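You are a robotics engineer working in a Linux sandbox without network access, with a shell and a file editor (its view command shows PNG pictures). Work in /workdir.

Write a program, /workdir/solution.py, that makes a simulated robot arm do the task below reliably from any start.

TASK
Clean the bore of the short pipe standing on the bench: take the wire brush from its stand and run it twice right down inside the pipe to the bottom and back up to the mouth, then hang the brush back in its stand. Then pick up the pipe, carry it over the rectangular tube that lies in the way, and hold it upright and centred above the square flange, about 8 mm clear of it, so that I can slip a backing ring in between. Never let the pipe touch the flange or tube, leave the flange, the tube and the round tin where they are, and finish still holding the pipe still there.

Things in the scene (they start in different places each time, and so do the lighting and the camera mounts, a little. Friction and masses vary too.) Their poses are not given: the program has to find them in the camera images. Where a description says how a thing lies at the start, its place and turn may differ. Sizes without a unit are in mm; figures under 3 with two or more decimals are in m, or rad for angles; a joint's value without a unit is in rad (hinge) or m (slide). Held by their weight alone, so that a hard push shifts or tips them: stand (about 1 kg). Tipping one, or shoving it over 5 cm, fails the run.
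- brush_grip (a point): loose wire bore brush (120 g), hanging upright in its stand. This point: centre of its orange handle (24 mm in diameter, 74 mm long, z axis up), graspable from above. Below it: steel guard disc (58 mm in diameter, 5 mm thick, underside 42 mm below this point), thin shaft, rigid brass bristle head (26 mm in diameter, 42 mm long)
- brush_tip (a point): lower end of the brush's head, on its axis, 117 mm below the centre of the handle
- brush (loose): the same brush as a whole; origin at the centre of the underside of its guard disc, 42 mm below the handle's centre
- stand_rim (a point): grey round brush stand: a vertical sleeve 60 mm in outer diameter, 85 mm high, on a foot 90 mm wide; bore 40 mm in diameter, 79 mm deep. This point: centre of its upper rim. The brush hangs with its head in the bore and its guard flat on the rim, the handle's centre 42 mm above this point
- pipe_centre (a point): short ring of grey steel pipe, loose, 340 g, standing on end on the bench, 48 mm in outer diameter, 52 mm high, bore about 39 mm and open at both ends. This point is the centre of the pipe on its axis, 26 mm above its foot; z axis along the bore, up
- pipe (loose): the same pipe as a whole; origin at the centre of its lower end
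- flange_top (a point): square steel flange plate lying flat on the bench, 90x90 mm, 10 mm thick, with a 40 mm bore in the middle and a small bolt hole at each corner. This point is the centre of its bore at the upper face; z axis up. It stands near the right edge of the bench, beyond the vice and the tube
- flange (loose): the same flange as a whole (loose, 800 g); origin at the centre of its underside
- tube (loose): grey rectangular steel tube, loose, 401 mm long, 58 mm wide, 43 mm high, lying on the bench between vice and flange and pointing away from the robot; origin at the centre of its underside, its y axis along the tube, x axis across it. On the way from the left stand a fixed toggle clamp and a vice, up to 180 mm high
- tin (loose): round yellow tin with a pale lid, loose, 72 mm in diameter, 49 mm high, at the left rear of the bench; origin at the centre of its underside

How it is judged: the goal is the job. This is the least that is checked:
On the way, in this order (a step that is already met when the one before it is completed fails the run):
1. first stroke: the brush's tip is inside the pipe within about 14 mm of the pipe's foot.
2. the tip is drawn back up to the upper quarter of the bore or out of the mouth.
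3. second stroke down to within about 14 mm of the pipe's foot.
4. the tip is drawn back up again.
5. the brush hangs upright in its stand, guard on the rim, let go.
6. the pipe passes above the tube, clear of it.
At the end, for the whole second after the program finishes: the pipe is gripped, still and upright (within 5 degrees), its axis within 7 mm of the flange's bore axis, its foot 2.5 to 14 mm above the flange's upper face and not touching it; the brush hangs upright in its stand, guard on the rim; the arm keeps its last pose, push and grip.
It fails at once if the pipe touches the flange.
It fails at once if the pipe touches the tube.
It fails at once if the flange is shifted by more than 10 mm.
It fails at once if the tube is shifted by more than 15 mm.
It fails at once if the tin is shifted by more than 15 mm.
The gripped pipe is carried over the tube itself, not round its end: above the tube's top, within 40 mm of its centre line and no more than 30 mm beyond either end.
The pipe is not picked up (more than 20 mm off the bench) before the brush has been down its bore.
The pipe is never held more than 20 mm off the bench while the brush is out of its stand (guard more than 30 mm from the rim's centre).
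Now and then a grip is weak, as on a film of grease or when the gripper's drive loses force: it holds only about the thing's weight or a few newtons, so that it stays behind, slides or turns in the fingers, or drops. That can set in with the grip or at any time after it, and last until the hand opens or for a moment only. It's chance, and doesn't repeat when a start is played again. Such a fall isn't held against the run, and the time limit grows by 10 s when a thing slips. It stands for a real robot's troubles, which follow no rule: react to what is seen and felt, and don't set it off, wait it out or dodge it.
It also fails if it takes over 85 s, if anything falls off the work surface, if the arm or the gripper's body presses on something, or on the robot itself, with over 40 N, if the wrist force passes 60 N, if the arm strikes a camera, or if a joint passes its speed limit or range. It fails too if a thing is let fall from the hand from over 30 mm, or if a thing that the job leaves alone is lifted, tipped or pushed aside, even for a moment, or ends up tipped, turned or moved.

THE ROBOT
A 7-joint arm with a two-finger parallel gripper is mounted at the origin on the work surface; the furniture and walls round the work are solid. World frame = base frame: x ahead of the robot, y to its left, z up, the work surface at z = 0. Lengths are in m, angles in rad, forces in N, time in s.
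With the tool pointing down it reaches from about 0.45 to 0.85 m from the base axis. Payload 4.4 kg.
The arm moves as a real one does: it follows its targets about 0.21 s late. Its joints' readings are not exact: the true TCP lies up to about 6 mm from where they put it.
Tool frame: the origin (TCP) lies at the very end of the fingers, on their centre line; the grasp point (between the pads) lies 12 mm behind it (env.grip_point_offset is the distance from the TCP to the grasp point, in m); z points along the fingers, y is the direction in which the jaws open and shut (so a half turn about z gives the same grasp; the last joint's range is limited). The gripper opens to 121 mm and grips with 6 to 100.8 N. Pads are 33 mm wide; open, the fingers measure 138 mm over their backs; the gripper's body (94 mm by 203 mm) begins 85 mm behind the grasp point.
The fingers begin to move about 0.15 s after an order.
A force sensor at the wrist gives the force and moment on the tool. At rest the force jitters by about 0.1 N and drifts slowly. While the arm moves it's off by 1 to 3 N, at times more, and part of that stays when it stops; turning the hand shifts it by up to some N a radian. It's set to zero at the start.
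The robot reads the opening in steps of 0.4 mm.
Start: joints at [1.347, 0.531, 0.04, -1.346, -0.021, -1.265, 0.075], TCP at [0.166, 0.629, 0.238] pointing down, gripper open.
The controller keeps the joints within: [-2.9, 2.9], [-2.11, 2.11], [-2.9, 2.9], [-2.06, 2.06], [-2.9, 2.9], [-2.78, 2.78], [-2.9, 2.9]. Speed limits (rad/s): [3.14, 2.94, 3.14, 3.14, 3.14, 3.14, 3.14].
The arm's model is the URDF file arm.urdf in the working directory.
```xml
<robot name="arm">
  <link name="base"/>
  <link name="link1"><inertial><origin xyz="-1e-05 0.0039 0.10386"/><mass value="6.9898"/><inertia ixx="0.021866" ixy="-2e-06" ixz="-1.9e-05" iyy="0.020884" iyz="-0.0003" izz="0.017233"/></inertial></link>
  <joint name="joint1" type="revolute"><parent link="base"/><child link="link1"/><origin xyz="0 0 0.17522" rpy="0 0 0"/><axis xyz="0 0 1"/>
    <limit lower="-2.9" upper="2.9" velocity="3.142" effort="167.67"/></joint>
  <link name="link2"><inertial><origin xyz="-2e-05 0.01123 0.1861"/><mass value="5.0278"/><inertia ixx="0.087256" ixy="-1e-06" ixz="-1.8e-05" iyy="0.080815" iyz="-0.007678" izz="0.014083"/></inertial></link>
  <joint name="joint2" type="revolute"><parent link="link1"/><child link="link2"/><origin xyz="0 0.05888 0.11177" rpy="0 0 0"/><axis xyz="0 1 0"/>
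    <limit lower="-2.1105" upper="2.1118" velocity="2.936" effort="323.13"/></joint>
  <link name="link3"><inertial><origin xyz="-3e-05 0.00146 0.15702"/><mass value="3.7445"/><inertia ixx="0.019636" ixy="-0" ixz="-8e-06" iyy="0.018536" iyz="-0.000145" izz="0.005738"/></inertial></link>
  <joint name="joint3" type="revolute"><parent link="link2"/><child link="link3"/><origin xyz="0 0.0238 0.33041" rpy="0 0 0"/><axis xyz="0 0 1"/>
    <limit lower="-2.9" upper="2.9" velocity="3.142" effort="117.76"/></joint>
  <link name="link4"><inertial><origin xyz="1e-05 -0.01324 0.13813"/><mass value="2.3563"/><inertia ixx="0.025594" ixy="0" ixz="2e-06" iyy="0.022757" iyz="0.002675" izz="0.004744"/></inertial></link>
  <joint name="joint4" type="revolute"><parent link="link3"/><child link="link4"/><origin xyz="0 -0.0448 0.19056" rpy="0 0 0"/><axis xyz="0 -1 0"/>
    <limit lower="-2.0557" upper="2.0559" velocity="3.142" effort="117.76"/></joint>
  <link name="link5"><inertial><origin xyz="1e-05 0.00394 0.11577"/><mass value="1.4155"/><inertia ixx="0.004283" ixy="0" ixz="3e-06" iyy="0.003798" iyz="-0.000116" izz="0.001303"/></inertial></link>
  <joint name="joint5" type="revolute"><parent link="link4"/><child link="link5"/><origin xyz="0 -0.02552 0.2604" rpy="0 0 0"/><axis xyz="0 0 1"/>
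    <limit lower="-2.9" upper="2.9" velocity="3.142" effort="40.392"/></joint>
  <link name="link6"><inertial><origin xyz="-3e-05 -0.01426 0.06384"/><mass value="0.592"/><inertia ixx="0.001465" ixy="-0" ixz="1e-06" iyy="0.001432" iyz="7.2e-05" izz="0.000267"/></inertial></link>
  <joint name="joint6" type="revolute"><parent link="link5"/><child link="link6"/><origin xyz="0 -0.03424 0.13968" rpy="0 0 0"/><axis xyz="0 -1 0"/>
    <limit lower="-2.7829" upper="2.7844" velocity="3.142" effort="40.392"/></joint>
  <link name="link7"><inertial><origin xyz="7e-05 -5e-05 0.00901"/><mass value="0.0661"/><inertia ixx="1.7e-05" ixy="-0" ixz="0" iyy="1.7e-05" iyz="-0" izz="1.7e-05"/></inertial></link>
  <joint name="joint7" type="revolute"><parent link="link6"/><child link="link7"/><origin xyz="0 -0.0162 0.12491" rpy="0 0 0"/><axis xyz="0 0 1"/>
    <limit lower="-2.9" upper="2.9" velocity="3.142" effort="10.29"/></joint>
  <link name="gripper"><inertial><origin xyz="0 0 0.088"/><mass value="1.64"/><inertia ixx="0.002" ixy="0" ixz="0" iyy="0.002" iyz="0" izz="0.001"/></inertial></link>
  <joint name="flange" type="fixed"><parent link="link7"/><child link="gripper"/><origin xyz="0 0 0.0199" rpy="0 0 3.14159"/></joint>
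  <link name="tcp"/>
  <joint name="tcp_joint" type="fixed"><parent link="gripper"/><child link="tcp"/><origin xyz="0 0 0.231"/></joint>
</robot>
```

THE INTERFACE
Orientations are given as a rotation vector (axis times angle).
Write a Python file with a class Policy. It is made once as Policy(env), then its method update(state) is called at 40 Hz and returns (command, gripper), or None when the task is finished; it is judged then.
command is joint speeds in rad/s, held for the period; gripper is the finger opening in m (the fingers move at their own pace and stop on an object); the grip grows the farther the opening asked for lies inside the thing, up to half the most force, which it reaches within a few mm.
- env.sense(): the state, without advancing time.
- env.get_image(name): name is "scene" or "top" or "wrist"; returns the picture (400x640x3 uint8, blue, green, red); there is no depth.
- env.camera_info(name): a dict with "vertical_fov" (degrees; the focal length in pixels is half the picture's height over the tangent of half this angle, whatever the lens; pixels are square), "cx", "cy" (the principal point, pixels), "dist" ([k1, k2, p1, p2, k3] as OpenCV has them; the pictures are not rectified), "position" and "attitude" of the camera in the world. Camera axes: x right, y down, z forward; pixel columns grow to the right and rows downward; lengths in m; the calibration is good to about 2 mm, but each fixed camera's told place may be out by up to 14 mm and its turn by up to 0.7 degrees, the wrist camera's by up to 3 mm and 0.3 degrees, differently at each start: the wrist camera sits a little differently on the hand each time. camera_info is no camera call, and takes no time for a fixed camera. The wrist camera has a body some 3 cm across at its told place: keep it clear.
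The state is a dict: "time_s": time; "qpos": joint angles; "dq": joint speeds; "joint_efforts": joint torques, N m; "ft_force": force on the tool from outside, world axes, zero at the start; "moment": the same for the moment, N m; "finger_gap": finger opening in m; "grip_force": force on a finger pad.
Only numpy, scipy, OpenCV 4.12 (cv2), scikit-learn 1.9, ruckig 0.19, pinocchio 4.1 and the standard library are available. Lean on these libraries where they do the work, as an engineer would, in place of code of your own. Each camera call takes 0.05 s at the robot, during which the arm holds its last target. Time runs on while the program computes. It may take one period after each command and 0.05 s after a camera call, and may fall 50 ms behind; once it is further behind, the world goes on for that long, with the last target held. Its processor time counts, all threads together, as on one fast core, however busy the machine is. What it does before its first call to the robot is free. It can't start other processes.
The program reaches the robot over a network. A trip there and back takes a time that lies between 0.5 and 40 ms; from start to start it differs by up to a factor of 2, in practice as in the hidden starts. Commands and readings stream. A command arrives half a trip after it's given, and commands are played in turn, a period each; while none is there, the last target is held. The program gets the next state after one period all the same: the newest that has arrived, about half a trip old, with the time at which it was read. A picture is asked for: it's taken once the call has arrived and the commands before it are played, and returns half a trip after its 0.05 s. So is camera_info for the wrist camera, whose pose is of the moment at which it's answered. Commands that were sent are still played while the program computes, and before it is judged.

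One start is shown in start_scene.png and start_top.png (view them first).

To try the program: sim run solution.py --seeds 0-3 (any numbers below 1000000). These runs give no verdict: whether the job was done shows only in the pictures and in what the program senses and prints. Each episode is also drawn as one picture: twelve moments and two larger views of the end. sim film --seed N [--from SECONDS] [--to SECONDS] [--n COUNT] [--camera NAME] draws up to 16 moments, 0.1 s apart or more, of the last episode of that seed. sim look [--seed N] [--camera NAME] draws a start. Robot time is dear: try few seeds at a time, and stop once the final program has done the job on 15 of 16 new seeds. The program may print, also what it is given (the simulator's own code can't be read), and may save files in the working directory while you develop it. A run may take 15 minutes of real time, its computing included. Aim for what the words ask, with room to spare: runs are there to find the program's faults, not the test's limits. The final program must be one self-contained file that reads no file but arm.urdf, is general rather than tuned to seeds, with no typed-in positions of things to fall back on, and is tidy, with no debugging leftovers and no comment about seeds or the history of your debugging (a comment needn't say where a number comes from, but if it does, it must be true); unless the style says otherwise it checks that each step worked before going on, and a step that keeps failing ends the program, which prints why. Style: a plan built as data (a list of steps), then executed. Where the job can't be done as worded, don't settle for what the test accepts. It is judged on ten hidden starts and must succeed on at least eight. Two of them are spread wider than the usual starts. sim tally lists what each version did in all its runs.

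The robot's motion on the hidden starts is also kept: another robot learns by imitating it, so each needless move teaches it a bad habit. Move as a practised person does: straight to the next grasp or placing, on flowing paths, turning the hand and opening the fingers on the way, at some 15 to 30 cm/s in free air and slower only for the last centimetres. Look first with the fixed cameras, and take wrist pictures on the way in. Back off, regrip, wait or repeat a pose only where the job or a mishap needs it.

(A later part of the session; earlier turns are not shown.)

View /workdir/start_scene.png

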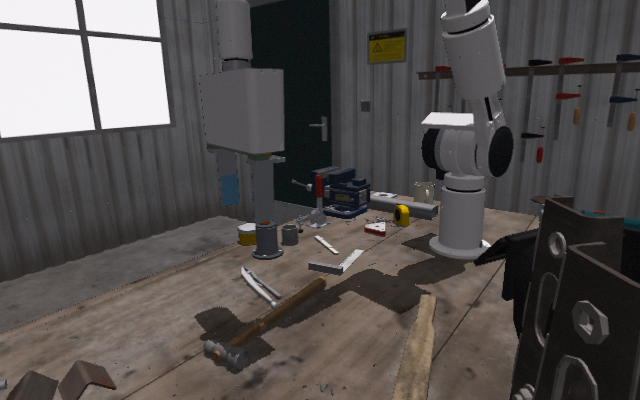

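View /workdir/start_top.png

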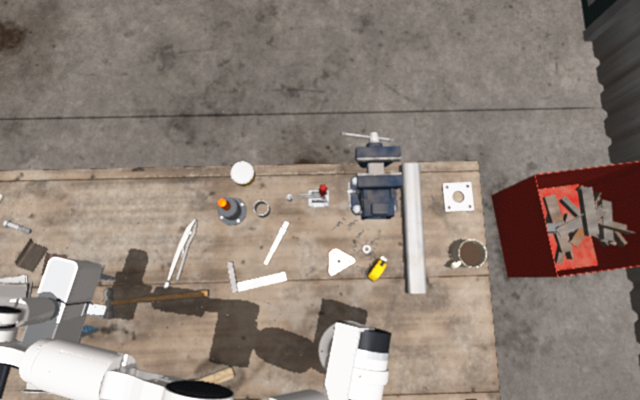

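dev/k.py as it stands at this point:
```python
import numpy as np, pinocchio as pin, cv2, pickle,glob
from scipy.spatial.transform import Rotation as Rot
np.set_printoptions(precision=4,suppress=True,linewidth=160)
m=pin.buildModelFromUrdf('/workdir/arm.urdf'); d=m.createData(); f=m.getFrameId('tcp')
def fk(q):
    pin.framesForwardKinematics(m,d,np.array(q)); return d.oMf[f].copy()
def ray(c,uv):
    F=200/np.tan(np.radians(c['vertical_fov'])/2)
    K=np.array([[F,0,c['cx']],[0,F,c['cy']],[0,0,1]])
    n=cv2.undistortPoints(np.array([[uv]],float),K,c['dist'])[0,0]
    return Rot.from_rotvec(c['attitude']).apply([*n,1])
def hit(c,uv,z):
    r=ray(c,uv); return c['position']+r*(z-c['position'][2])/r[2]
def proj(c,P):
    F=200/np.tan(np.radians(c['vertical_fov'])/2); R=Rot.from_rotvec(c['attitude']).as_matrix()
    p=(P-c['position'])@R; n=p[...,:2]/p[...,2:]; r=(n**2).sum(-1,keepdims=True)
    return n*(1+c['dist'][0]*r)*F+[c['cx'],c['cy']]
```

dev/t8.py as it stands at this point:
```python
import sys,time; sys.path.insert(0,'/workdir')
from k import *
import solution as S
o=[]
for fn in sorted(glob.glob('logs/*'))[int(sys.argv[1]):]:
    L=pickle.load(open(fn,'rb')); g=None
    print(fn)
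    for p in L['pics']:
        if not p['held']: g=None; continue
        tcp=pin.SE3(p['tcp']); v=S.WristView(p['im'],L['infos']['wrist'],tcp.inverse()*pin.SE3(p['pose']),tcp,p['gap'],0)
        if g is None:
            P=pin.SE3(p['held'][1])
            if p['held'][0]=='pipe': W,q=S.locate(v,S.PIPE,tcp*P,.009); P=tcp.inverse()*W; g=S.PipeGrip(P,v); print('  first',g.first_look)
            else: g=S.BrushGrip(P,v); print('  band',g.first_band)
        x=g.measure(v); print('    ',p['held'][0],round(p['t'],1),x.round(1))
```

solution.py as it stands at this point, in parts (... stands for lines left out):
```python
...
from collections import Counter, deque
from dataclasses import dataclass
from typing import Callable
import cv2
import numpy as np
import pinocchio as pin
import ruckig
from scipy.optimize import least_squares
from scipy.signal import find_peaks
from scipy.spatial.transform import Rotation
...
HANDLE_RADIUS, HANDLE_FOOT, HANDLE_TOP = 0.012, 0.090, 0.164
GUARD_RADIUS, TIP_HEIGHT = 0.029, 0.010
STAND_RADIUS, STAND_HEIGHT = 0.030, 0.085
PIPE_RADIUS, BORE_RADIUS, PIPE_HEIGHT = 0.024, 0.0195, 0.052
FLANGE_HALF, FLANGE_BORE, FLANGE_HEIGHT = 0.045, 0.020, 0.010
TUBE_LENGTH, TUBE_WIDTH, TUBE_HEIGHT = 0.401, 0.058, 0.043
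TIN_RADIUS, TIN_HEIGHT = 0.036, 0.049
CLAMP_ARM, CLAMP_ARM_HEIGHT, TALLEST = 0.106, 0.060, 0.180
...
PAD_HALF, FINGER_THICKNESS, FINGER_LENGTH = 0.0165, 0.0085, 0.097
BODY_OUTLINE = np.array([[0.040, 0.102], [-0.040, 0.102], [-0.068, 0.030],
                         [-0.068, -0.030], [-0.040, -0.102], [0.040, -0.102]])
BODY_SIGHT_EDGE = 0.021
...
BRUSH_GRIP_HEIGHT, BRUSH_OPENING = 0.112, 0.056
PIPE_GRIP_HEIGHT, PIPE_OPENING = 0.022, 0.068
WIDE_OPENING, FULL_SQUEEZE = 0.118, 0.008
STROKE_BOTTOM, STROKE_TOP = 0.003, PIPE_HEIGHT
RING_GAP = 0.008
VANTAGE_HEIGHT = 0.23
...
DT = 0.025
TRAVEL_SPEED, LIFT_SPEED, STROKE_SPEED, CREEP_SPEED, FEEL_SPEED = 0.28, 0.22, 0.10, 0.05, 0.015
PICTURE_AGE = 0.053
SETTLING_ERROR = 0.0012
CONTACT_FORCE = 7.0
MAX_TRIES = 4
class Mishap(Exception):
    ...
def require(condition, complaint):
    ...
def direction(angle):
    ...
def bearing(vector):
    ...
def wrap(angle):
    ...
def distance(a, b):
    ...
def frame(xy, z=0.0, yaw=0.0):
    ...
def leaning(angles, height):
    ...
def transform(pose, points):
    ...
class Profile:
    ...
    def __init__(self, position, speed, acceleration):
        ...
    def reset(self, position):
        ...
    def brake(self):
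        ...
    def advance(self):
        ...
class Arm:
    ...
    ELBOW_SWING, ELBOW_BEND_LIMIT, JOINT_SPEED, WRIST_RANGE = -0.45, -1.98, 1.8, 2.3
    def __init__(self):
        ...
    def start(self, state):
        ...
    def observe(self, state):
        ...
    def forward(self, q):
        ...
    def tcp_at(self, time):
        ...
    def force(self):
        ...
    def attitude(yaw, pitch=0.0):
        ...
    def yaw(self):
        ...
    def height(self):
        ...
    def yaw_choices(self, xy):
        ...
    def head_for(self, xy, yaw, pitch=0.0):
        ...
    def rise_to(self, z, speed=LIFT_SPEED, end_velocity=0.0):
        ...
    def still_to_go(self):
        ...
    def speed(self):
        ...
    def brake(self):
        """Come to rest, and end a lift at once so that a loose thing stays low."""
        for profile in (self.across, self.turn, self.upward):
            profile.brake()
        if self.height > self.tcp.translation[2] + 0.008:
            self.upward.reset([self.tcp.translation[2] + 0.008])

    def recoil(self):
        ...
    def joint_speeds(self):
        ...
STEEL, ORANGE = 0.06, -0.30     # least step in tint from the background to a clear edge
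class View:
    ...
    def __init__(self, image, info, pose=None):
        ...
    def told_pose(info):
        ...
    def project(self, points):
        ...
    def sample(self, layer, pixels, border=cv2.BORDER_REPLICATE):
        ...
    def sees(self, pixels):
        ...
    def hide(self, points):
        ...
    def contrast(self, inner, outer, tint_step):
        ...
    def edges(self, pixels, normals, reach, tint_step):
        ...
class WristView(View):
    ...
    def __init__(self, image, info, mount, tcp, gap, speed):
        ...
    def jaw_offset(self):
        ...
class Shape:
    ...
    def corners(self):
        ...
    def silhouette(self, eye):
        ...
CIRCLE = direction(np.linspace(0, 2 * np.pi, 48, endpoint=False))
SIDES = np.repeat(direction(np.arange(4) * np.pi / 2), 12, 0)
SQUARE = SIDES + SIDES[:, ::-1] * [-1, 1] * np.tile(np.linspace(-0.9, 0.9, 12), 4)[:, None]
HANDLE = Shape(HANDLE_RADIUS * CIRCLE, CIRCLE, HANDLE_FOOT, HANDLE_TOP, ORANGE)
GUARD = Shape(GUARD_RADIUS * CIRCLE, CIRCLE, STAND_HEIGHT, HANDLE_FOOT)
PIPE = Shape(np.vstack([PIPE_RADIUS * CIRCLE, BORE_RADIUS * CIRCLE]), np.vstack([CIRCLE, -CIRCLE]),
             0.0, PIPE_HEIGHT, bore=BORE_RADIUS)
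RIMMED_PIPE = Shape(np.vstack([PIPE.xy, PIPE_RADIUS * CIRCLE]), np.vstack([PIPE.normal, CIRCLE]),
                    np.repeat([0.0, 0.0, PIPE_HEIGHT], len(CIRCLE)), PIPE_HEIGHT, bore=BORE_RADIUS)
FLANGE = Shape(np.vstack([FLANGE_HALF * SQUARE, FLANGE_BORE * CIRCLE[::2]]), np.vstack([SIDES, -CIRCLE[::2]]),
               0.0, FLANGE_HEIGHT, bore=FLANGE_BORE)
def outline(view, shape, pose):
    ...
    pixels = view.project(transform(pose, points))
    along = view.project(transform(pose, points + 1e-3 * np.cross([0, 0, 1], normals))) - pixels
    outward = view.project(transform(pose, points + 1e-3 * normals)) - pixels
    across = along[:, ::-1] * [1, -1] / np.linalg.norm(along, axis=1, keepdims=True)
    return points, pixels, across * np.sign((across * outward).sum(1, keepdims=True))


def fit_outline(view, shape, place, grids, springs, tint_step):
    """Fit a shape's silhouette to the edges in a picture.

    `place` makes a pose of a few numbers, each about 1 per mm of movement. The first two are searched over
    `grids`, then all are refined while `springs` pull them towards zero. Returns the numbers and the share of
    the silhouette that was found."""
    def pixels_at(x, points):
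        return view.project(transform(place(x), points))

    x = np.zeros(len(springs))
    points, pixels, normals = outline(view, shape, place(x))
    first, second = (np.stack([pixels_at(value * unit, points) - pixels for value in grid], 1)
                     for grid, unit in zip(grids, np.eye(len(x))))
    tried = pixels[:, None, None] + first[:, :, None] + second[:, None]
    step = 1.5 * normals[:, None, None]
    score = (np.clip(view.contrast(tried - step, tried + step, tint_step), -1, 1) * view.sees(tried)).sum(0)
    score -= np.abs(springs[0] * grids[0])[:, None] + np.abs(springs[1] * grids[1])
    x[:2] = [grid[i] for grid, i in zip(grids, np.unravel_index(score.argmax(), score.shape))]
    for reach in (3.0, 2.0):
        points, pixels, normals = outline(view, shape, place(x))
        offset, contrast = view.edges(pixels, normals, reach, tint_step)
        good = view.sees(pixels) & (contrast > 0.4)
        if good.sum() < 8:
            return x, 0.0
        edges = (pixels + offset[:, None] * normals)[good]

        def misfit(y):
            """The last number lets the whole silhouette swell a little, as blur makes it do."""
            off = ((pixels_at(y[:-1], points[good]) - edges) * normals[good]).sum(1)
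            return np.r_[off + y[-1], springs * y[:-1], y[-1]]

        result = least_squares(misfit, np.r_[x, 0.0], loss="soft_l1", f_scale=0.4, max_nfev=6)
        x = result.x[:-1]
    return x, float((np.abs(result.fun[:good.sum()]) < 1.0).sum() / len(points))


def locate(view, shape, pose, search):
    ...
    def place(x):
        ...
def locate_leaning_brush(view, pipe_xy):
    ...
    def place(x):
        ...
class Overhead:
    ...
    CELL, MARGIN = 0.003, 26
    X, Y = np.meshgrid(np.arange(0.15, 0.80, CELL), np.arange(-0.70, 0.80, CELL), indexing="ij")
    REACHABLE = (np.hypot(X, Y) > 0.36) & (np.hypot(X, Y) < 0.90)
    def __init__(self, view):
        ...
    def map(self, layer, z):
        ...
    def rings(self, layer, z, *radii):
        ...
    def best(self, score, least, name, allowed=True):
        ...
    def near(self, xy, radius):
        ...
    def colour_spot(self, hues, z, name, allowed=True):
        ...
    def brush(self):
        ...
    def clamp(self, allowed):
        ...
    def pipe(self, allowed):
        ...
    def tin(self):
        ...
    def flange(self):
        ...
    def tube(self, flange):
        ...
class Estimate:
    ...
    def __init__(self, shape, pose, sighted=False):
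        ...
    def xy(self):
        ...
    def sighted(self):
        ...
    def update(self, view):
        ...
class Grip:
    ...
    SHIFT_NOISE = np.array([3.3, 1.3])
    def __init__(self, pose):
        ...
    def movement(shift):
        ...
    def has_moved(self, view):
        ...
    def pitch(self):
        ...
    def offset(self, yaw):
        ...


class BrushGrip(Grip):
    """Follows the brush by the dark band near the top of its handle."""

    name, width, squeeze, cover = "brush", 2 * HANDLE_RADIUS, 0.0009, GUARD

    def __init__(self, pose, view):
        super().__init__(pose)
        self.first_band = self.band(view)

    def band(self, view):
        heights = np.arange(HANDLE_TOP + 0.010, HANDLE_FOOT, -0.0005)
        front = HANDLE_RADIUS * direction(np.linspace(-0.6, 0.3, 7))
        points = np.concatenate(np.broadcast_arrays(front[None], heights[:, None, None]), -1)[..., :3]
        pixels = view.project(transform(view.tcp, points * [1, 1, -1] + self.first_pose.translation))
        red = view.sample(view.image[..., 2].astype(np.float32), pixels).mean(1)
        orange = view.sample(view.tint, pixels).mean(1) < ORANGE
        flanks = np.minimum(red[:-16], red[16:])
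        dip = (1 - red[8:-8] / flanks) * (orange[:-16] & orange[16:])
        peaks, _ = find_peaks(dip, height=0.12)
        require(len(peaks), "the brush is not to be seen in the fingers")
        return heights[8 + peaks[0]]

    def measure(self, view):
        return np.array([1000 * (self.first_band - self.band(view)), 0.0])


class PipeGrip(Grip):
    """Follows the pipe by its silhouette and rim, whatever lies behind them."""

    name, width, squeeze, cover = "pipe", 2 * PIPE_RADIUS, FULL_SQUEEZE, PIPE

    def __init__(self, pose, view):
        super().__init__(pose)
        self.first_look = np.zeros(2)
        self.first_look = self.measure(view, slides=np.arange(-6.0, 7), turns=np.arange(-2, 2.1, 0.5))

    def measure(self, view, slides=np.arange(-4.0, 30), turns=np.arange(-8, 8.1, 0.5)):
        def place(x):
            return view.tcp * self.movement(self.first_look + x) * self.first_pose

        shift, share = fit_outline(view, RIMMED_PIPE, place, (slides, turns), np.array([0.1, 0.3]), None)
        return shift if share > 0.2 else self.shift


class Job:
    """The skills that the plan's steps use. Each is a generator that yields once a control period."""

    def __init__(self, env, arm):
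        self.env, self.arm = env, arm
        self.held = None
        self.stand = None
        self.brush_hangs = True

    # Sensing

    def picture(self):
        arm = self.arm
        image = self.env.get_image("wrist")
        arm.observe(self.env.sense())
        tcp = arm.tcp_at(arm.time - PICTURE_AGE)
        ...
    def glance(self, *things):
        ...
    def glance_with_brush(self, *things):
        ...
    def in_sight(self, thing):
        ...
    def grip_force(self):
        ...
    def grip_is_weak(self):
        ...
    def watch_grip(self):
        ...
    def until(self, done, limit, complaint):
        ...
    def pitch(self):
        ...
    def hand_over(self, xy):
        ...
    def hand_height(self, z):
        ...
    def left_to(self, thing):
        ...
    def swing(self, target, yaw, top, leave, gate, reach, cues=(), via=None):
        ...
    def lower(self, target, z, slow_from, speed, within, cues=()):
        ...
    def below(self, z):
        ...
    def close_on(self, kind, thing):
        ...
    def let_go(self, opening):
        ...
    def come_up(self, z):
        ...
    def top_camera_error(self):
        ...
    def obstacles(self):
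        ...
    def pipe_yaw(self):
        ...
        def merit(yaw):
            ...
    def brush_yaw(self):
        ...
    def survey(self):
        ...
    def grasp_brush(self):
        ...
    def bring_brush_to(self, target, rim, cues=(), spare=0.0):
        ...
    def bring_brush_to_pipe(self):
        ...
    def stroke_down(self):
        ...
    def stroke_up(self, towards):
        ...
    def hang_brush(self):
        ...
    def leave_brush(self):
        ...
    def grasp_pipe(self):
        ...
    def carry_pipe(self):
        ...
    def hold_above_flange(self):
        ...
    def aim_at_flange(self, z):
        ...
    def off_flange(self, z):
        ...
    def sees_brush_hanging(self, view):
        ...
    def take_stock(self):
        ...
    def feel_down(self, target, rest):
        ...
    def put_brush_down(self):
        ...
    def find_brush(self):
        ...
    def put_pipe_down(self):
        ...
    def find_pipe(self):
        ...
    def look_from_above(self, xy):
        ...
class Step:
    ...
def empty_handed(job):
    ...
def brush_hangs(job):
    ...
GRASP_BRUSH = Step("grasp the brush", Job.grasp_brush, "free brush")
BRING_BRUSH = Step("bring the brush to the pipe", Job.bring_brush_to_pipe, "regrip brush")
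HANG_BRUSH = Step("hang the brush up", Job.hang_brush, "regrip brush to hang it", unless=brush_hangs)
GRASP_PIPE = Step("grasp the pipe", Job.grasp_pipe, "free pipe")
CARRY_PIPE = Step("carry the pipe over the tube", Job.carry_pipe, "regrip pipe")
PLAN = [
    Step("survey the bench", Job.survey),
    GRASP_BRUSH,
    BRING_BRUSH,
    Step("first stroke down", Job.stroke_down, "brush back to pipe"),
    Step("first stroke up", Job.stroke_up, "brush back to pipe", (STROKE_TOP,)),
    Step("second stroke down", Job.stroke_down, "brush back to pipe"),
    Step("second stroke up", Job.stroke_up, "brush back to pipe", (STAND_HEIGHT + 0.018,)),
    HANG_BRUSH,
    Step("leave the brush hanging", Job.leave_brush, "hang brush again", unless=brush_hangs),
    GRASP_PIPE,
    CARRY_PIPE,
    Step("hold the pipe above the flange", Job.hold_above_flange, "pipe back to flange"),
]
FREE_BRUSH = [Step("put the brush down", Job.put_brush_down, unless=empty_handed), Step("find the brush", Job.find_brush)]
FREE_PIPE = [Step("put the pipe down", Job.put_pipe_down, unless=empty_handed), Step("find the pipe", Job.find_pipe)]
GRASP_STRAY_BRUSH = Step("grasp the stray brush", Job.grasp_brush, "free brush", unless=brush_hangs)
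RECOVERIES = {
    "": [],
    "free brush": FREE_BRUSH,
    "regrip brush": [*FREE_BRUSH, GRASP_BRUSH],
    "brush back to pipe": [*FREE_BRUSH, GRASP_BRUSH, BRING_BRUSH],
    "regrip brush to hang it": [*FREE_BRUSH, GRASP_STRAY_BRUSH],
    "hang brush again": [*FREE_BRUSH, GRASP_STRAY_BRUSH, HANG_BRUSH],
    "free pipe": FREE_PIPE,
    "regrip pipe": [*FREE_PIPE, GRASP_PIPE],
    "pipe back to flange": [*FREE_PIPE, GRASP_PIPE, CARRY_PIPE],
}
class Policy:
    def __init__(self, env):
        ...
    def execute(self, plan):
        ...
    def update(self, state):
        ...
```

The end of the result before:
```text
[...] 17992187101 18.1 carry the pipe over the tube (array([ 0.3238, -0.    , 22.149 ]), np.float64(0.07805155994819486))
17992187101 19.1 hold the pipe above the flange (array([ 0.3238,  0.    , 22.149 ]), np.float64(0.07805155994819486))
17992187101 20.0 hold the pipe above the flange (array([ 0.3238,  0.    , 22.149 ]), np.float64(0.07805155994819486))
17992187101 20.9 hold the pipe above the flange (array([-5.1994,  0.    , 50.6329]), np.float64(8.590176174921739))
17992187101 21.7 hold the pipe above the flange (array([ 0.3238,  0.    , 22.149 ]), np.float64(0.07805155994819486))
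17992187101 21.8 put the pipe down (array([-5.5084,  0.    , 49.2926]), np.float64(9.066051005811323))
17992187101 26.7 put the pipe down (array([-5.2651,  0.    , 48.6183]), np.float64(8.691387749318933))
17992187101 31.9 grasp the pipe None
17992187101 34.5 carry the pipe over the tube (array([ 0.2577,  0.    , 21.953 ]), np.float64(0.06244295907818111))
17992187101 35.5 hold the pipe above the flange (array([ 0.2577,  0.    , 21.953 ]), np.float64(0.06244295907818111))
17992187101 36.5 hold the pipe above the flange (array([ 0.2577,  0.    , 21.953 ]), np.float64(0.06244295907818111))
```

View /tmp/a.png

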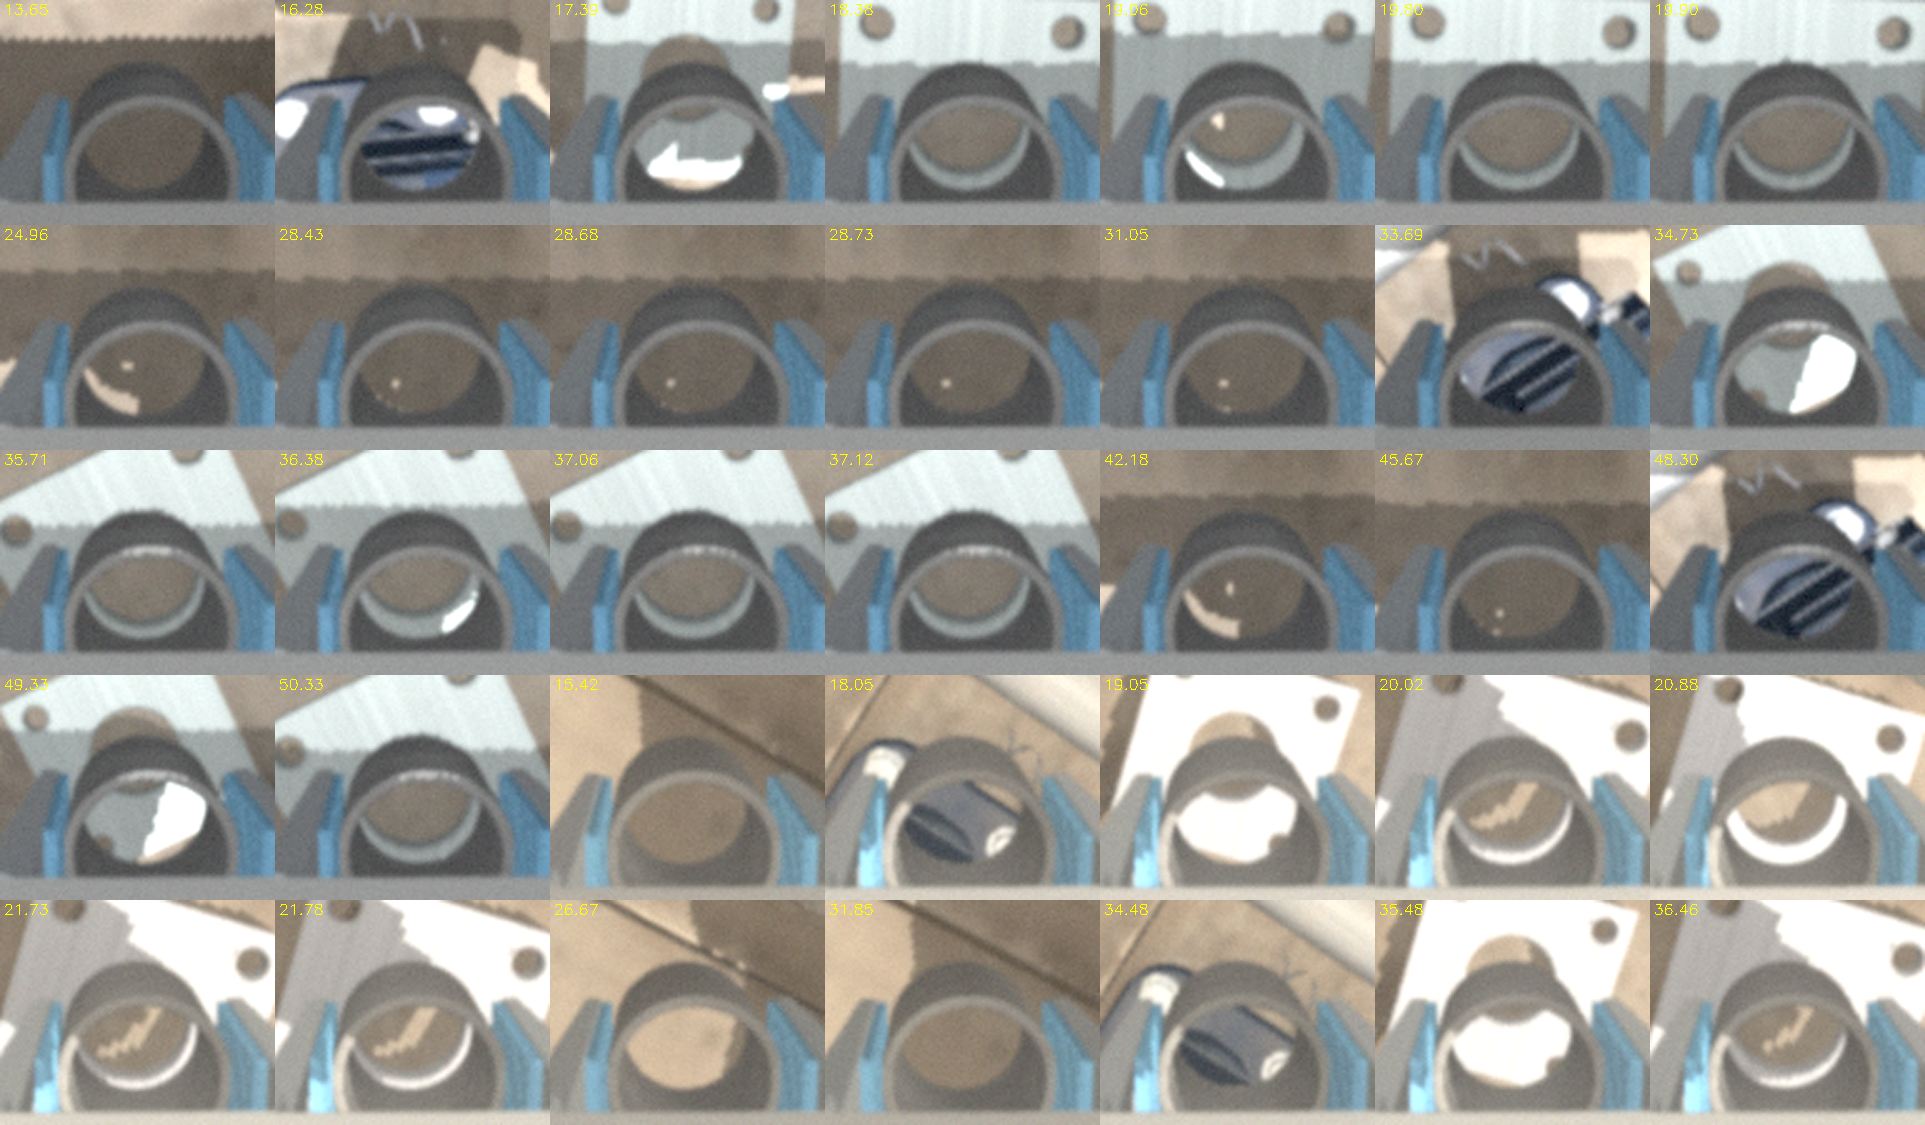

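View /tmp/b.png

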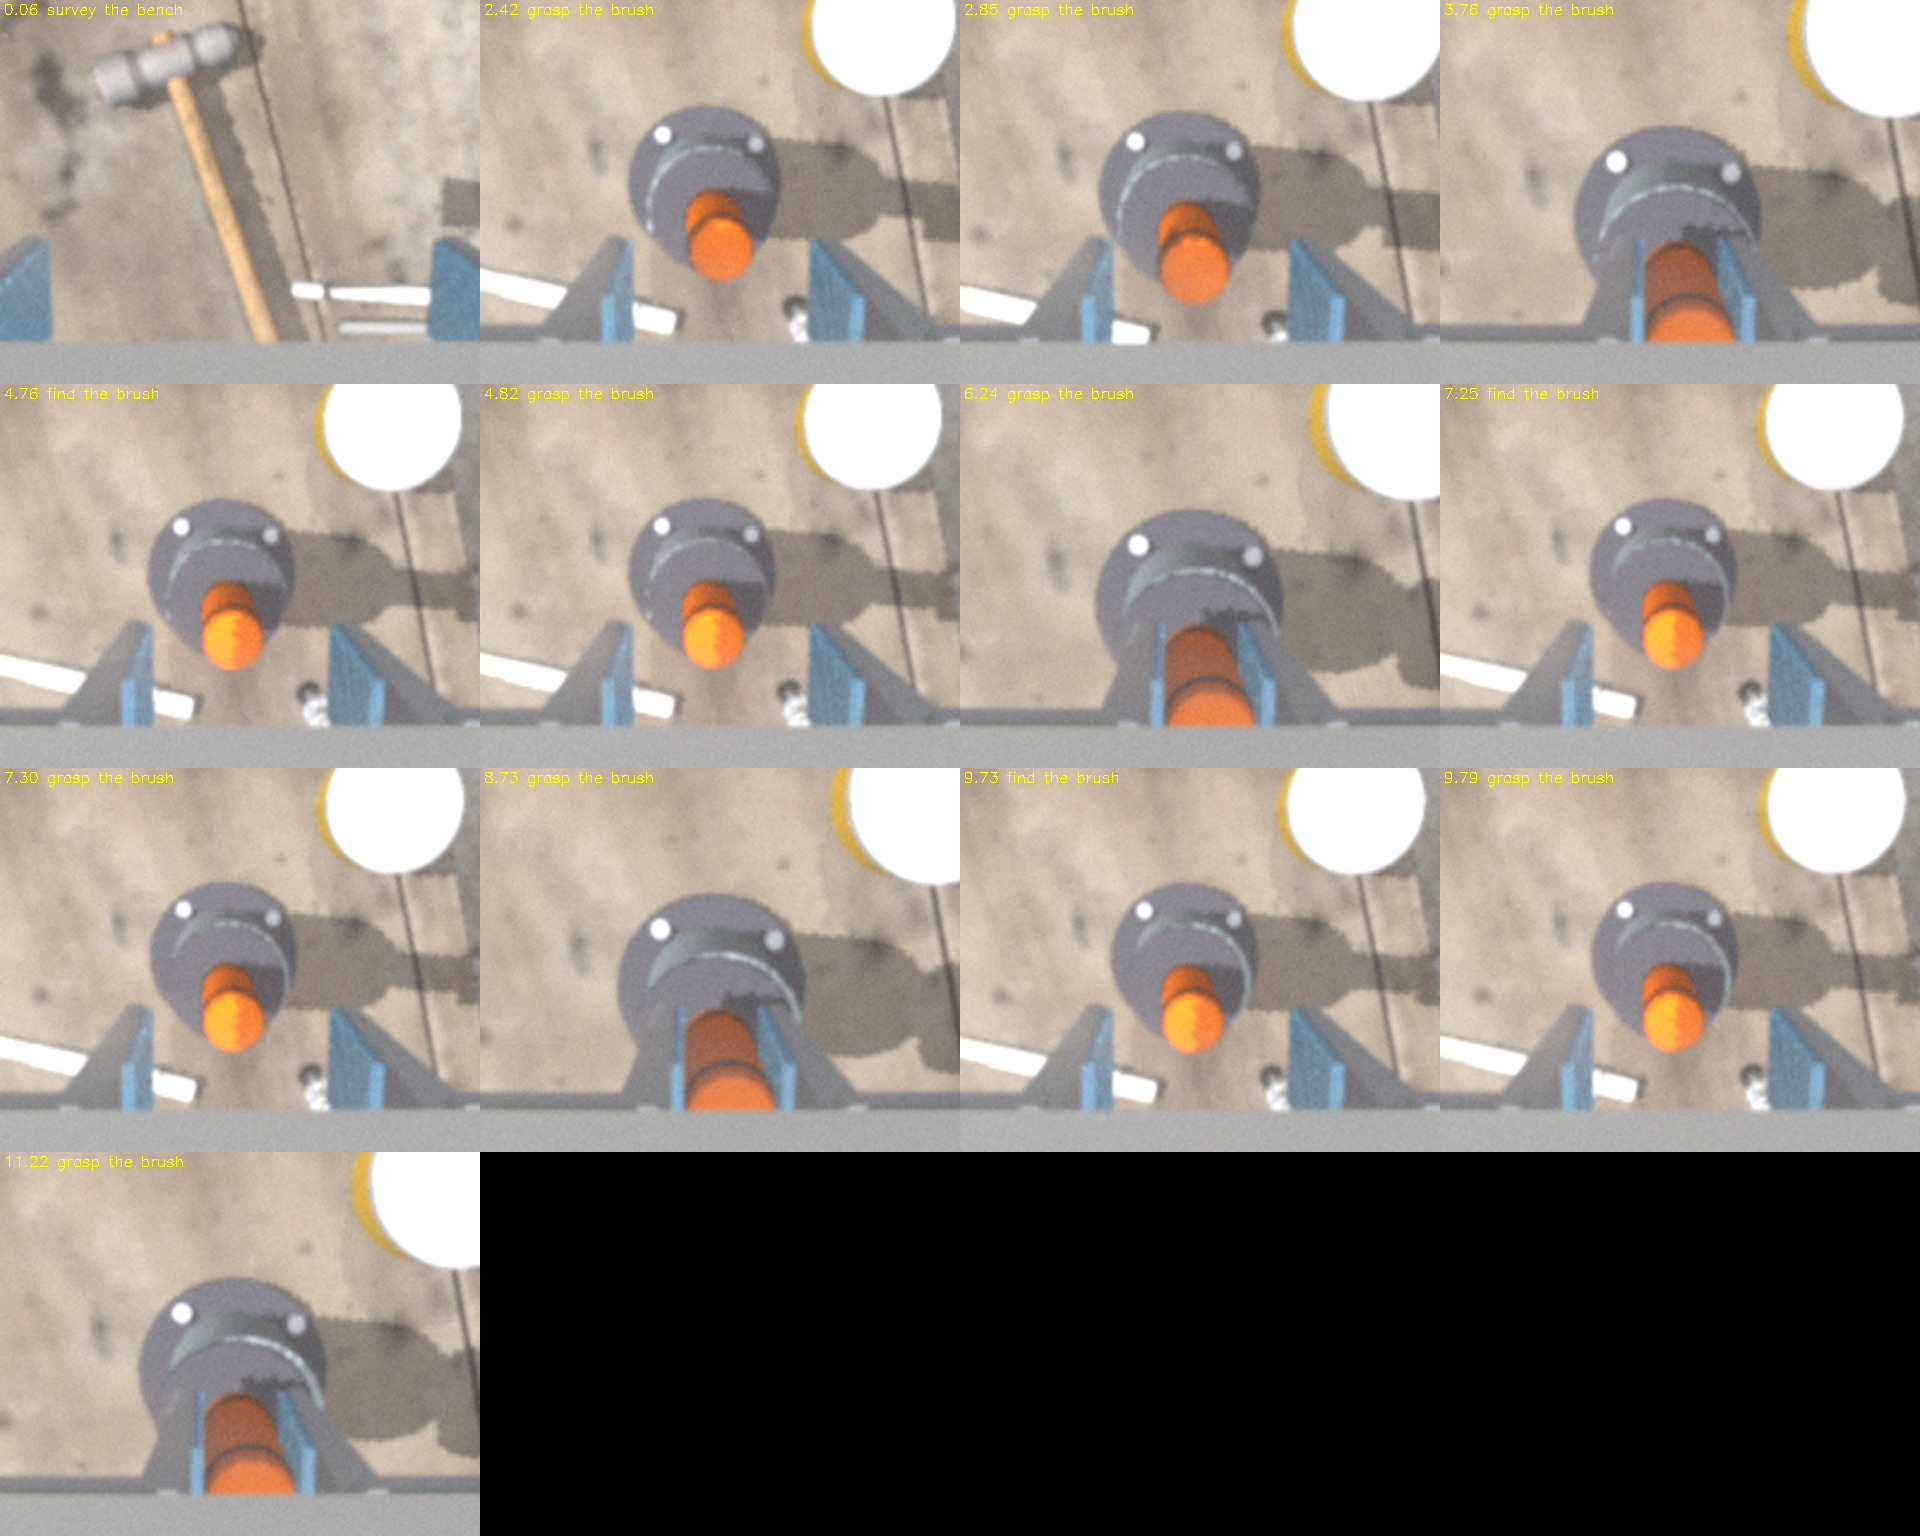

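```bash
cd /workdir; python3 - <<'E'
s=open('solution.py').read()
def between(a,b,new):
    global s
    i=s.index(a); j=s.index(b,i) if b else len(s); s=s[:i]+new+s[j:]
def rep(a,b):
    global s
    assert s.count(a)==1,(a,s.count(a)); s=s.replace(a,b)
rep("def fit_outline(view, shape, place, grids, springs, tint_step):","def fit_outline(view, shape, place, grids, springs, tint_step, reaches=(3.0, 2.0)):")
rep("for reach in (3.0, 2.0):","for reach in reaches:")
between("    def __init__(self, pose, view):\n        super().__init__(pose)\n        self.first_look","class Job:",'''    def __init__(self, pose, view):
        super().__init__(pose)
        self.first_look, self.first_share = self.fit(view, np.zeros(2), reaches=(2.5, 1.5))

    def fit(self, view, start, slides=(0.0,), turns=(0.0,), reaches=(1.5, 1.5)):
        def place(x):
            return view.tcp * self.movement(start + x) * self.first_pose

        grids = np.array(slides), np.array(turns)
        x, share = fit_outline(view, RIMMED_PIPE, place, grids, np.array([0.1, 0.3]), None, reaches)
        return start + x, share

    def measure(self, view):
        """The pipe is sought elsewhere only if its edges are missing from where they last were."""
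        look, share = self.fit(view, self.first_look + self.shift)
        if share < 0.6 * self.first_share:
            other, other_share = self.fit(view, self.first_look, np.arange(0, 30, 0.7), np.arange(-8, 8.1, 0.4))
            if other_share < max(1.4 * share, 0.65 * self.first_share):
                return self.shift
            look = other
        return look - self.first_look


''')
rep('''        peaks, _ = find_peaks(dip, height=0.12)
        require(len(peaks), "the brush is not to be seen in the fingers")
        return heights[8 + peaks[0]]

    def measure(self, view):
        return np.array([1000 * (self.first_band - self.band(view)), 0.0])
''','''        peaks, _ = find_peaks(dip, height=max(0.04, 0.4 * dip.max()))
        return heights[8 + peaks[0]] if len(peaks) else np.nan

    def measure(self, view):
        slide = 1000 * (self.first_band - self.band(view))
        return np.array([slide, 0.0]) if np.isfinite(slide) else self.shift
''')
rep("pixels).mean(1) < ORANGE","pixels).mean(1) < -0.2")
rep('''        if self.height > self.tcp.translation[2] + 0.008:
            self.upward.reset([self.tcp.translation[2] + 0.008])''','''        if self.upward.goal[0] > self.height:
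            self.upward.reset([min(self.height, self.tcp.translation[2] + 0.006)])''')
open('solution.py','w').write(s)
E
cd dev; cat > t8.py <<'E'
import sys,time; sys.path.insert(0,'/workdir')
from k import *
import solution as S
for fn in sorted(glob.glob('logs/*'))[int(sys.argv[1]):]:
    L=pickle.load(open(fn,'rb')); g=None; P=L['pics']; out=''
    for i,p in enumerate(P):
        tcp=pin.SE3(p['tcp']); v=S.WristView(p['im'],L['infos']['wrist'],tcp.inverse()*pin.SE3(p['pose']),tcp,p['gap'],0)
        if not p['held']:
            g=None
            if i+1<len(P) and P[i+1]['held']:
                n,T=P[i+1]['held']; g=(S.PipeGrip if n=='pipe' else S.BrushGrip)(pin.SE3(T),v)
                out+=f'\n  {n} '+(f'{g.first_look.round(1)} {g.first_share:.2f}:' if n=='pipe' else f'{g.first_band:.4f}:')
            continue
        q=g.fit(v,g.first_look+g.shift)[1]/g.first_share if g.name=='pipe' else 0
        m=g.has_moved(v); out+=f" {g.shift[0]:.1f}"+(f"/{g.shift[1]:.1f}({q:.2f})" if q else '')+('!!' if m else '')
    print(fn,out)
E
python3 t8.py 7
```

```text
logs/17992182307.pkl 
  brush 0.1535: 0.0 0.0 0.0 0.0
logs/17992182651.pkl 
  brush 0.1520: 0.0 0.0 0.0 0.0
  pipe [ 1.3 -1. ] 0.41: 1.5/-0.1(1.00) 2.9/0.1(1.09) 2.2/-0.1(1.11)
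logs/17992182716.pkl 
  brush 0.1555: 0.0 0.0 47.0!!
  brush 0.1555: 0.0 0.0
  pipe [ 2.2 -0.9] 0.45: 0.9/0.1(0.98)
  pipe [ 1.5 -0.7] 0.46: -0.1/-0.2(0.90) -0.4/-0.2(0.85) -0.5/-0.2(0.92)
logs/17992182729.pkl 
  brush 0.1560: 0.0
logs/17992184854.pkl 
  brush 0.1485: 0.5 0.0 0.0 0.0
  pipe [ 2.1 -0.8] 0.46: 0.4/0.1(0.90) -0.7/0.3(0.83) 0.3/0.2(0.97) 3.4/0.7(0.97) 3.7/0.7(0.95)
logs/17992184858.pkl 
  brush 0.1525: 0.0 0.0 0.0 0.0
  pipe [ 1.1 -0.9] 0.45: 0.3/0.1(0.96) -0.2/-0.0(0.95) 0.3/-0.0(1.02)
logs/17992184871.pkl 
  brush 0.1545: 0.0 0.0 0.0 0.0
  pipe [ 1.6 -0.9] 0.42: 0.6/-0.1(1.02) 0.0/-0.2(0.98) -0.2/-0.4(1.06)
logs/17992185026.pkl 
  brush 0.1510: 0.0 0.0 0.0 0.0
  pipe [ 1.9 -1. ] 0.46: -0.1/0.0(0.81) 0.1/0.1(0.93) -0.4/-0.2(0.86)
logs/17992185396.pkl 
logs/17992185529.pkl 
  brush 0.1520: 0.0 0.0 0.0 0.0
  pipe [ 0.3 -0.8] 0.46: 0.5/-0.1(0.92) 1.5/0.1(0.88) 0.6/-0.1(0.90)
logs/17992185722.pkl 
  brush 0.1495: 0.0 0.0 0.0 0.0
  pipe [ 2.5 -1.2] 0.46: -0.5/-0.0(0.97) 0.4/0.1(0.93) 0.4/-0.1(0.98)
logs/17992186086.pkl 
  brush 0.1595: 0.0 0.0 0.0 0.0
  pipe [ 1.3 -0.5] 0.46: 0.1/-0.0(1.01) -0.3/0.3(0.86) -0.2/0.1(0.98)
logs/17992186241.pkl 
  brush 0.1565: 0.0 0.0 0.0 0.0
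  pipe [ 0.8 -0.7] 0.45: 0.3/-0.1(0.91) -1.6/-0.1(0.79) -0.7/-0.2(0.96) -0.3/-0.2(0.97)
logs/17992186385.pkl 
  brush 0.1545: 0.0 0.0 0.0 0.0
  pipe [ 1.3 -0.4] 0.43: 0.8/-0.1(0.98) -0.2/-0.5(1.02) -0.6/-0.7(1.04)
logs/17992187101.pkl 
  brush 0.1525: 0.0 0.0 0.0 0.0
  pipe [ 0.3 -0.7] 0.46: -0.1/-0.0(0.90) 1.0/0.1(0.81) 0.1/-0.2(0.86) 0.0/-0.5(0.85) 0.0/-0.4(0.80) 0.1/-0.3(0.85) 0.2/-0.2(1.02)
  pipe [ 0.5 -0.8] 0.44: 1.2/0.1(0.89) 1.7/0.2(0.82) 1.5/-0.1(0.91)
logs/17992187118.pkl 
  brush 0.1525: 0.0 -0.5 -0.5 0.0
  pipe [ 1.4 -1. ] 0.42: 0.2/0.1(0.94) -0.3/0.1(1.00) -0.1/-0.1(1.00) 0.1/-0.1(0.91) 0.0/-0.1(0.94) -0.1/-0.1(1.00) 0.1/-0.0(0.98)
  pipe [ 0.1 -0.6] 0.46: 0.2/0.0(1.00) 0.4/-0.1(0.98)
  pipe [ 0.  -0.6] 0.44: 1.3/0.3(0.84) 1.0/0.1(0.98) 0.4/-0.2(1.05) -0.2/-0.2(1.02) 0.1/-0.3(1.02) 0.2/-0.3(1.02) -0.0/-0.1(1.05)
  pipe [ 0.4 -0.7] 0.44: 1.3/0.3(0.84) 2.3/0.4(0.91) 1.2/0.0(1.05)
```

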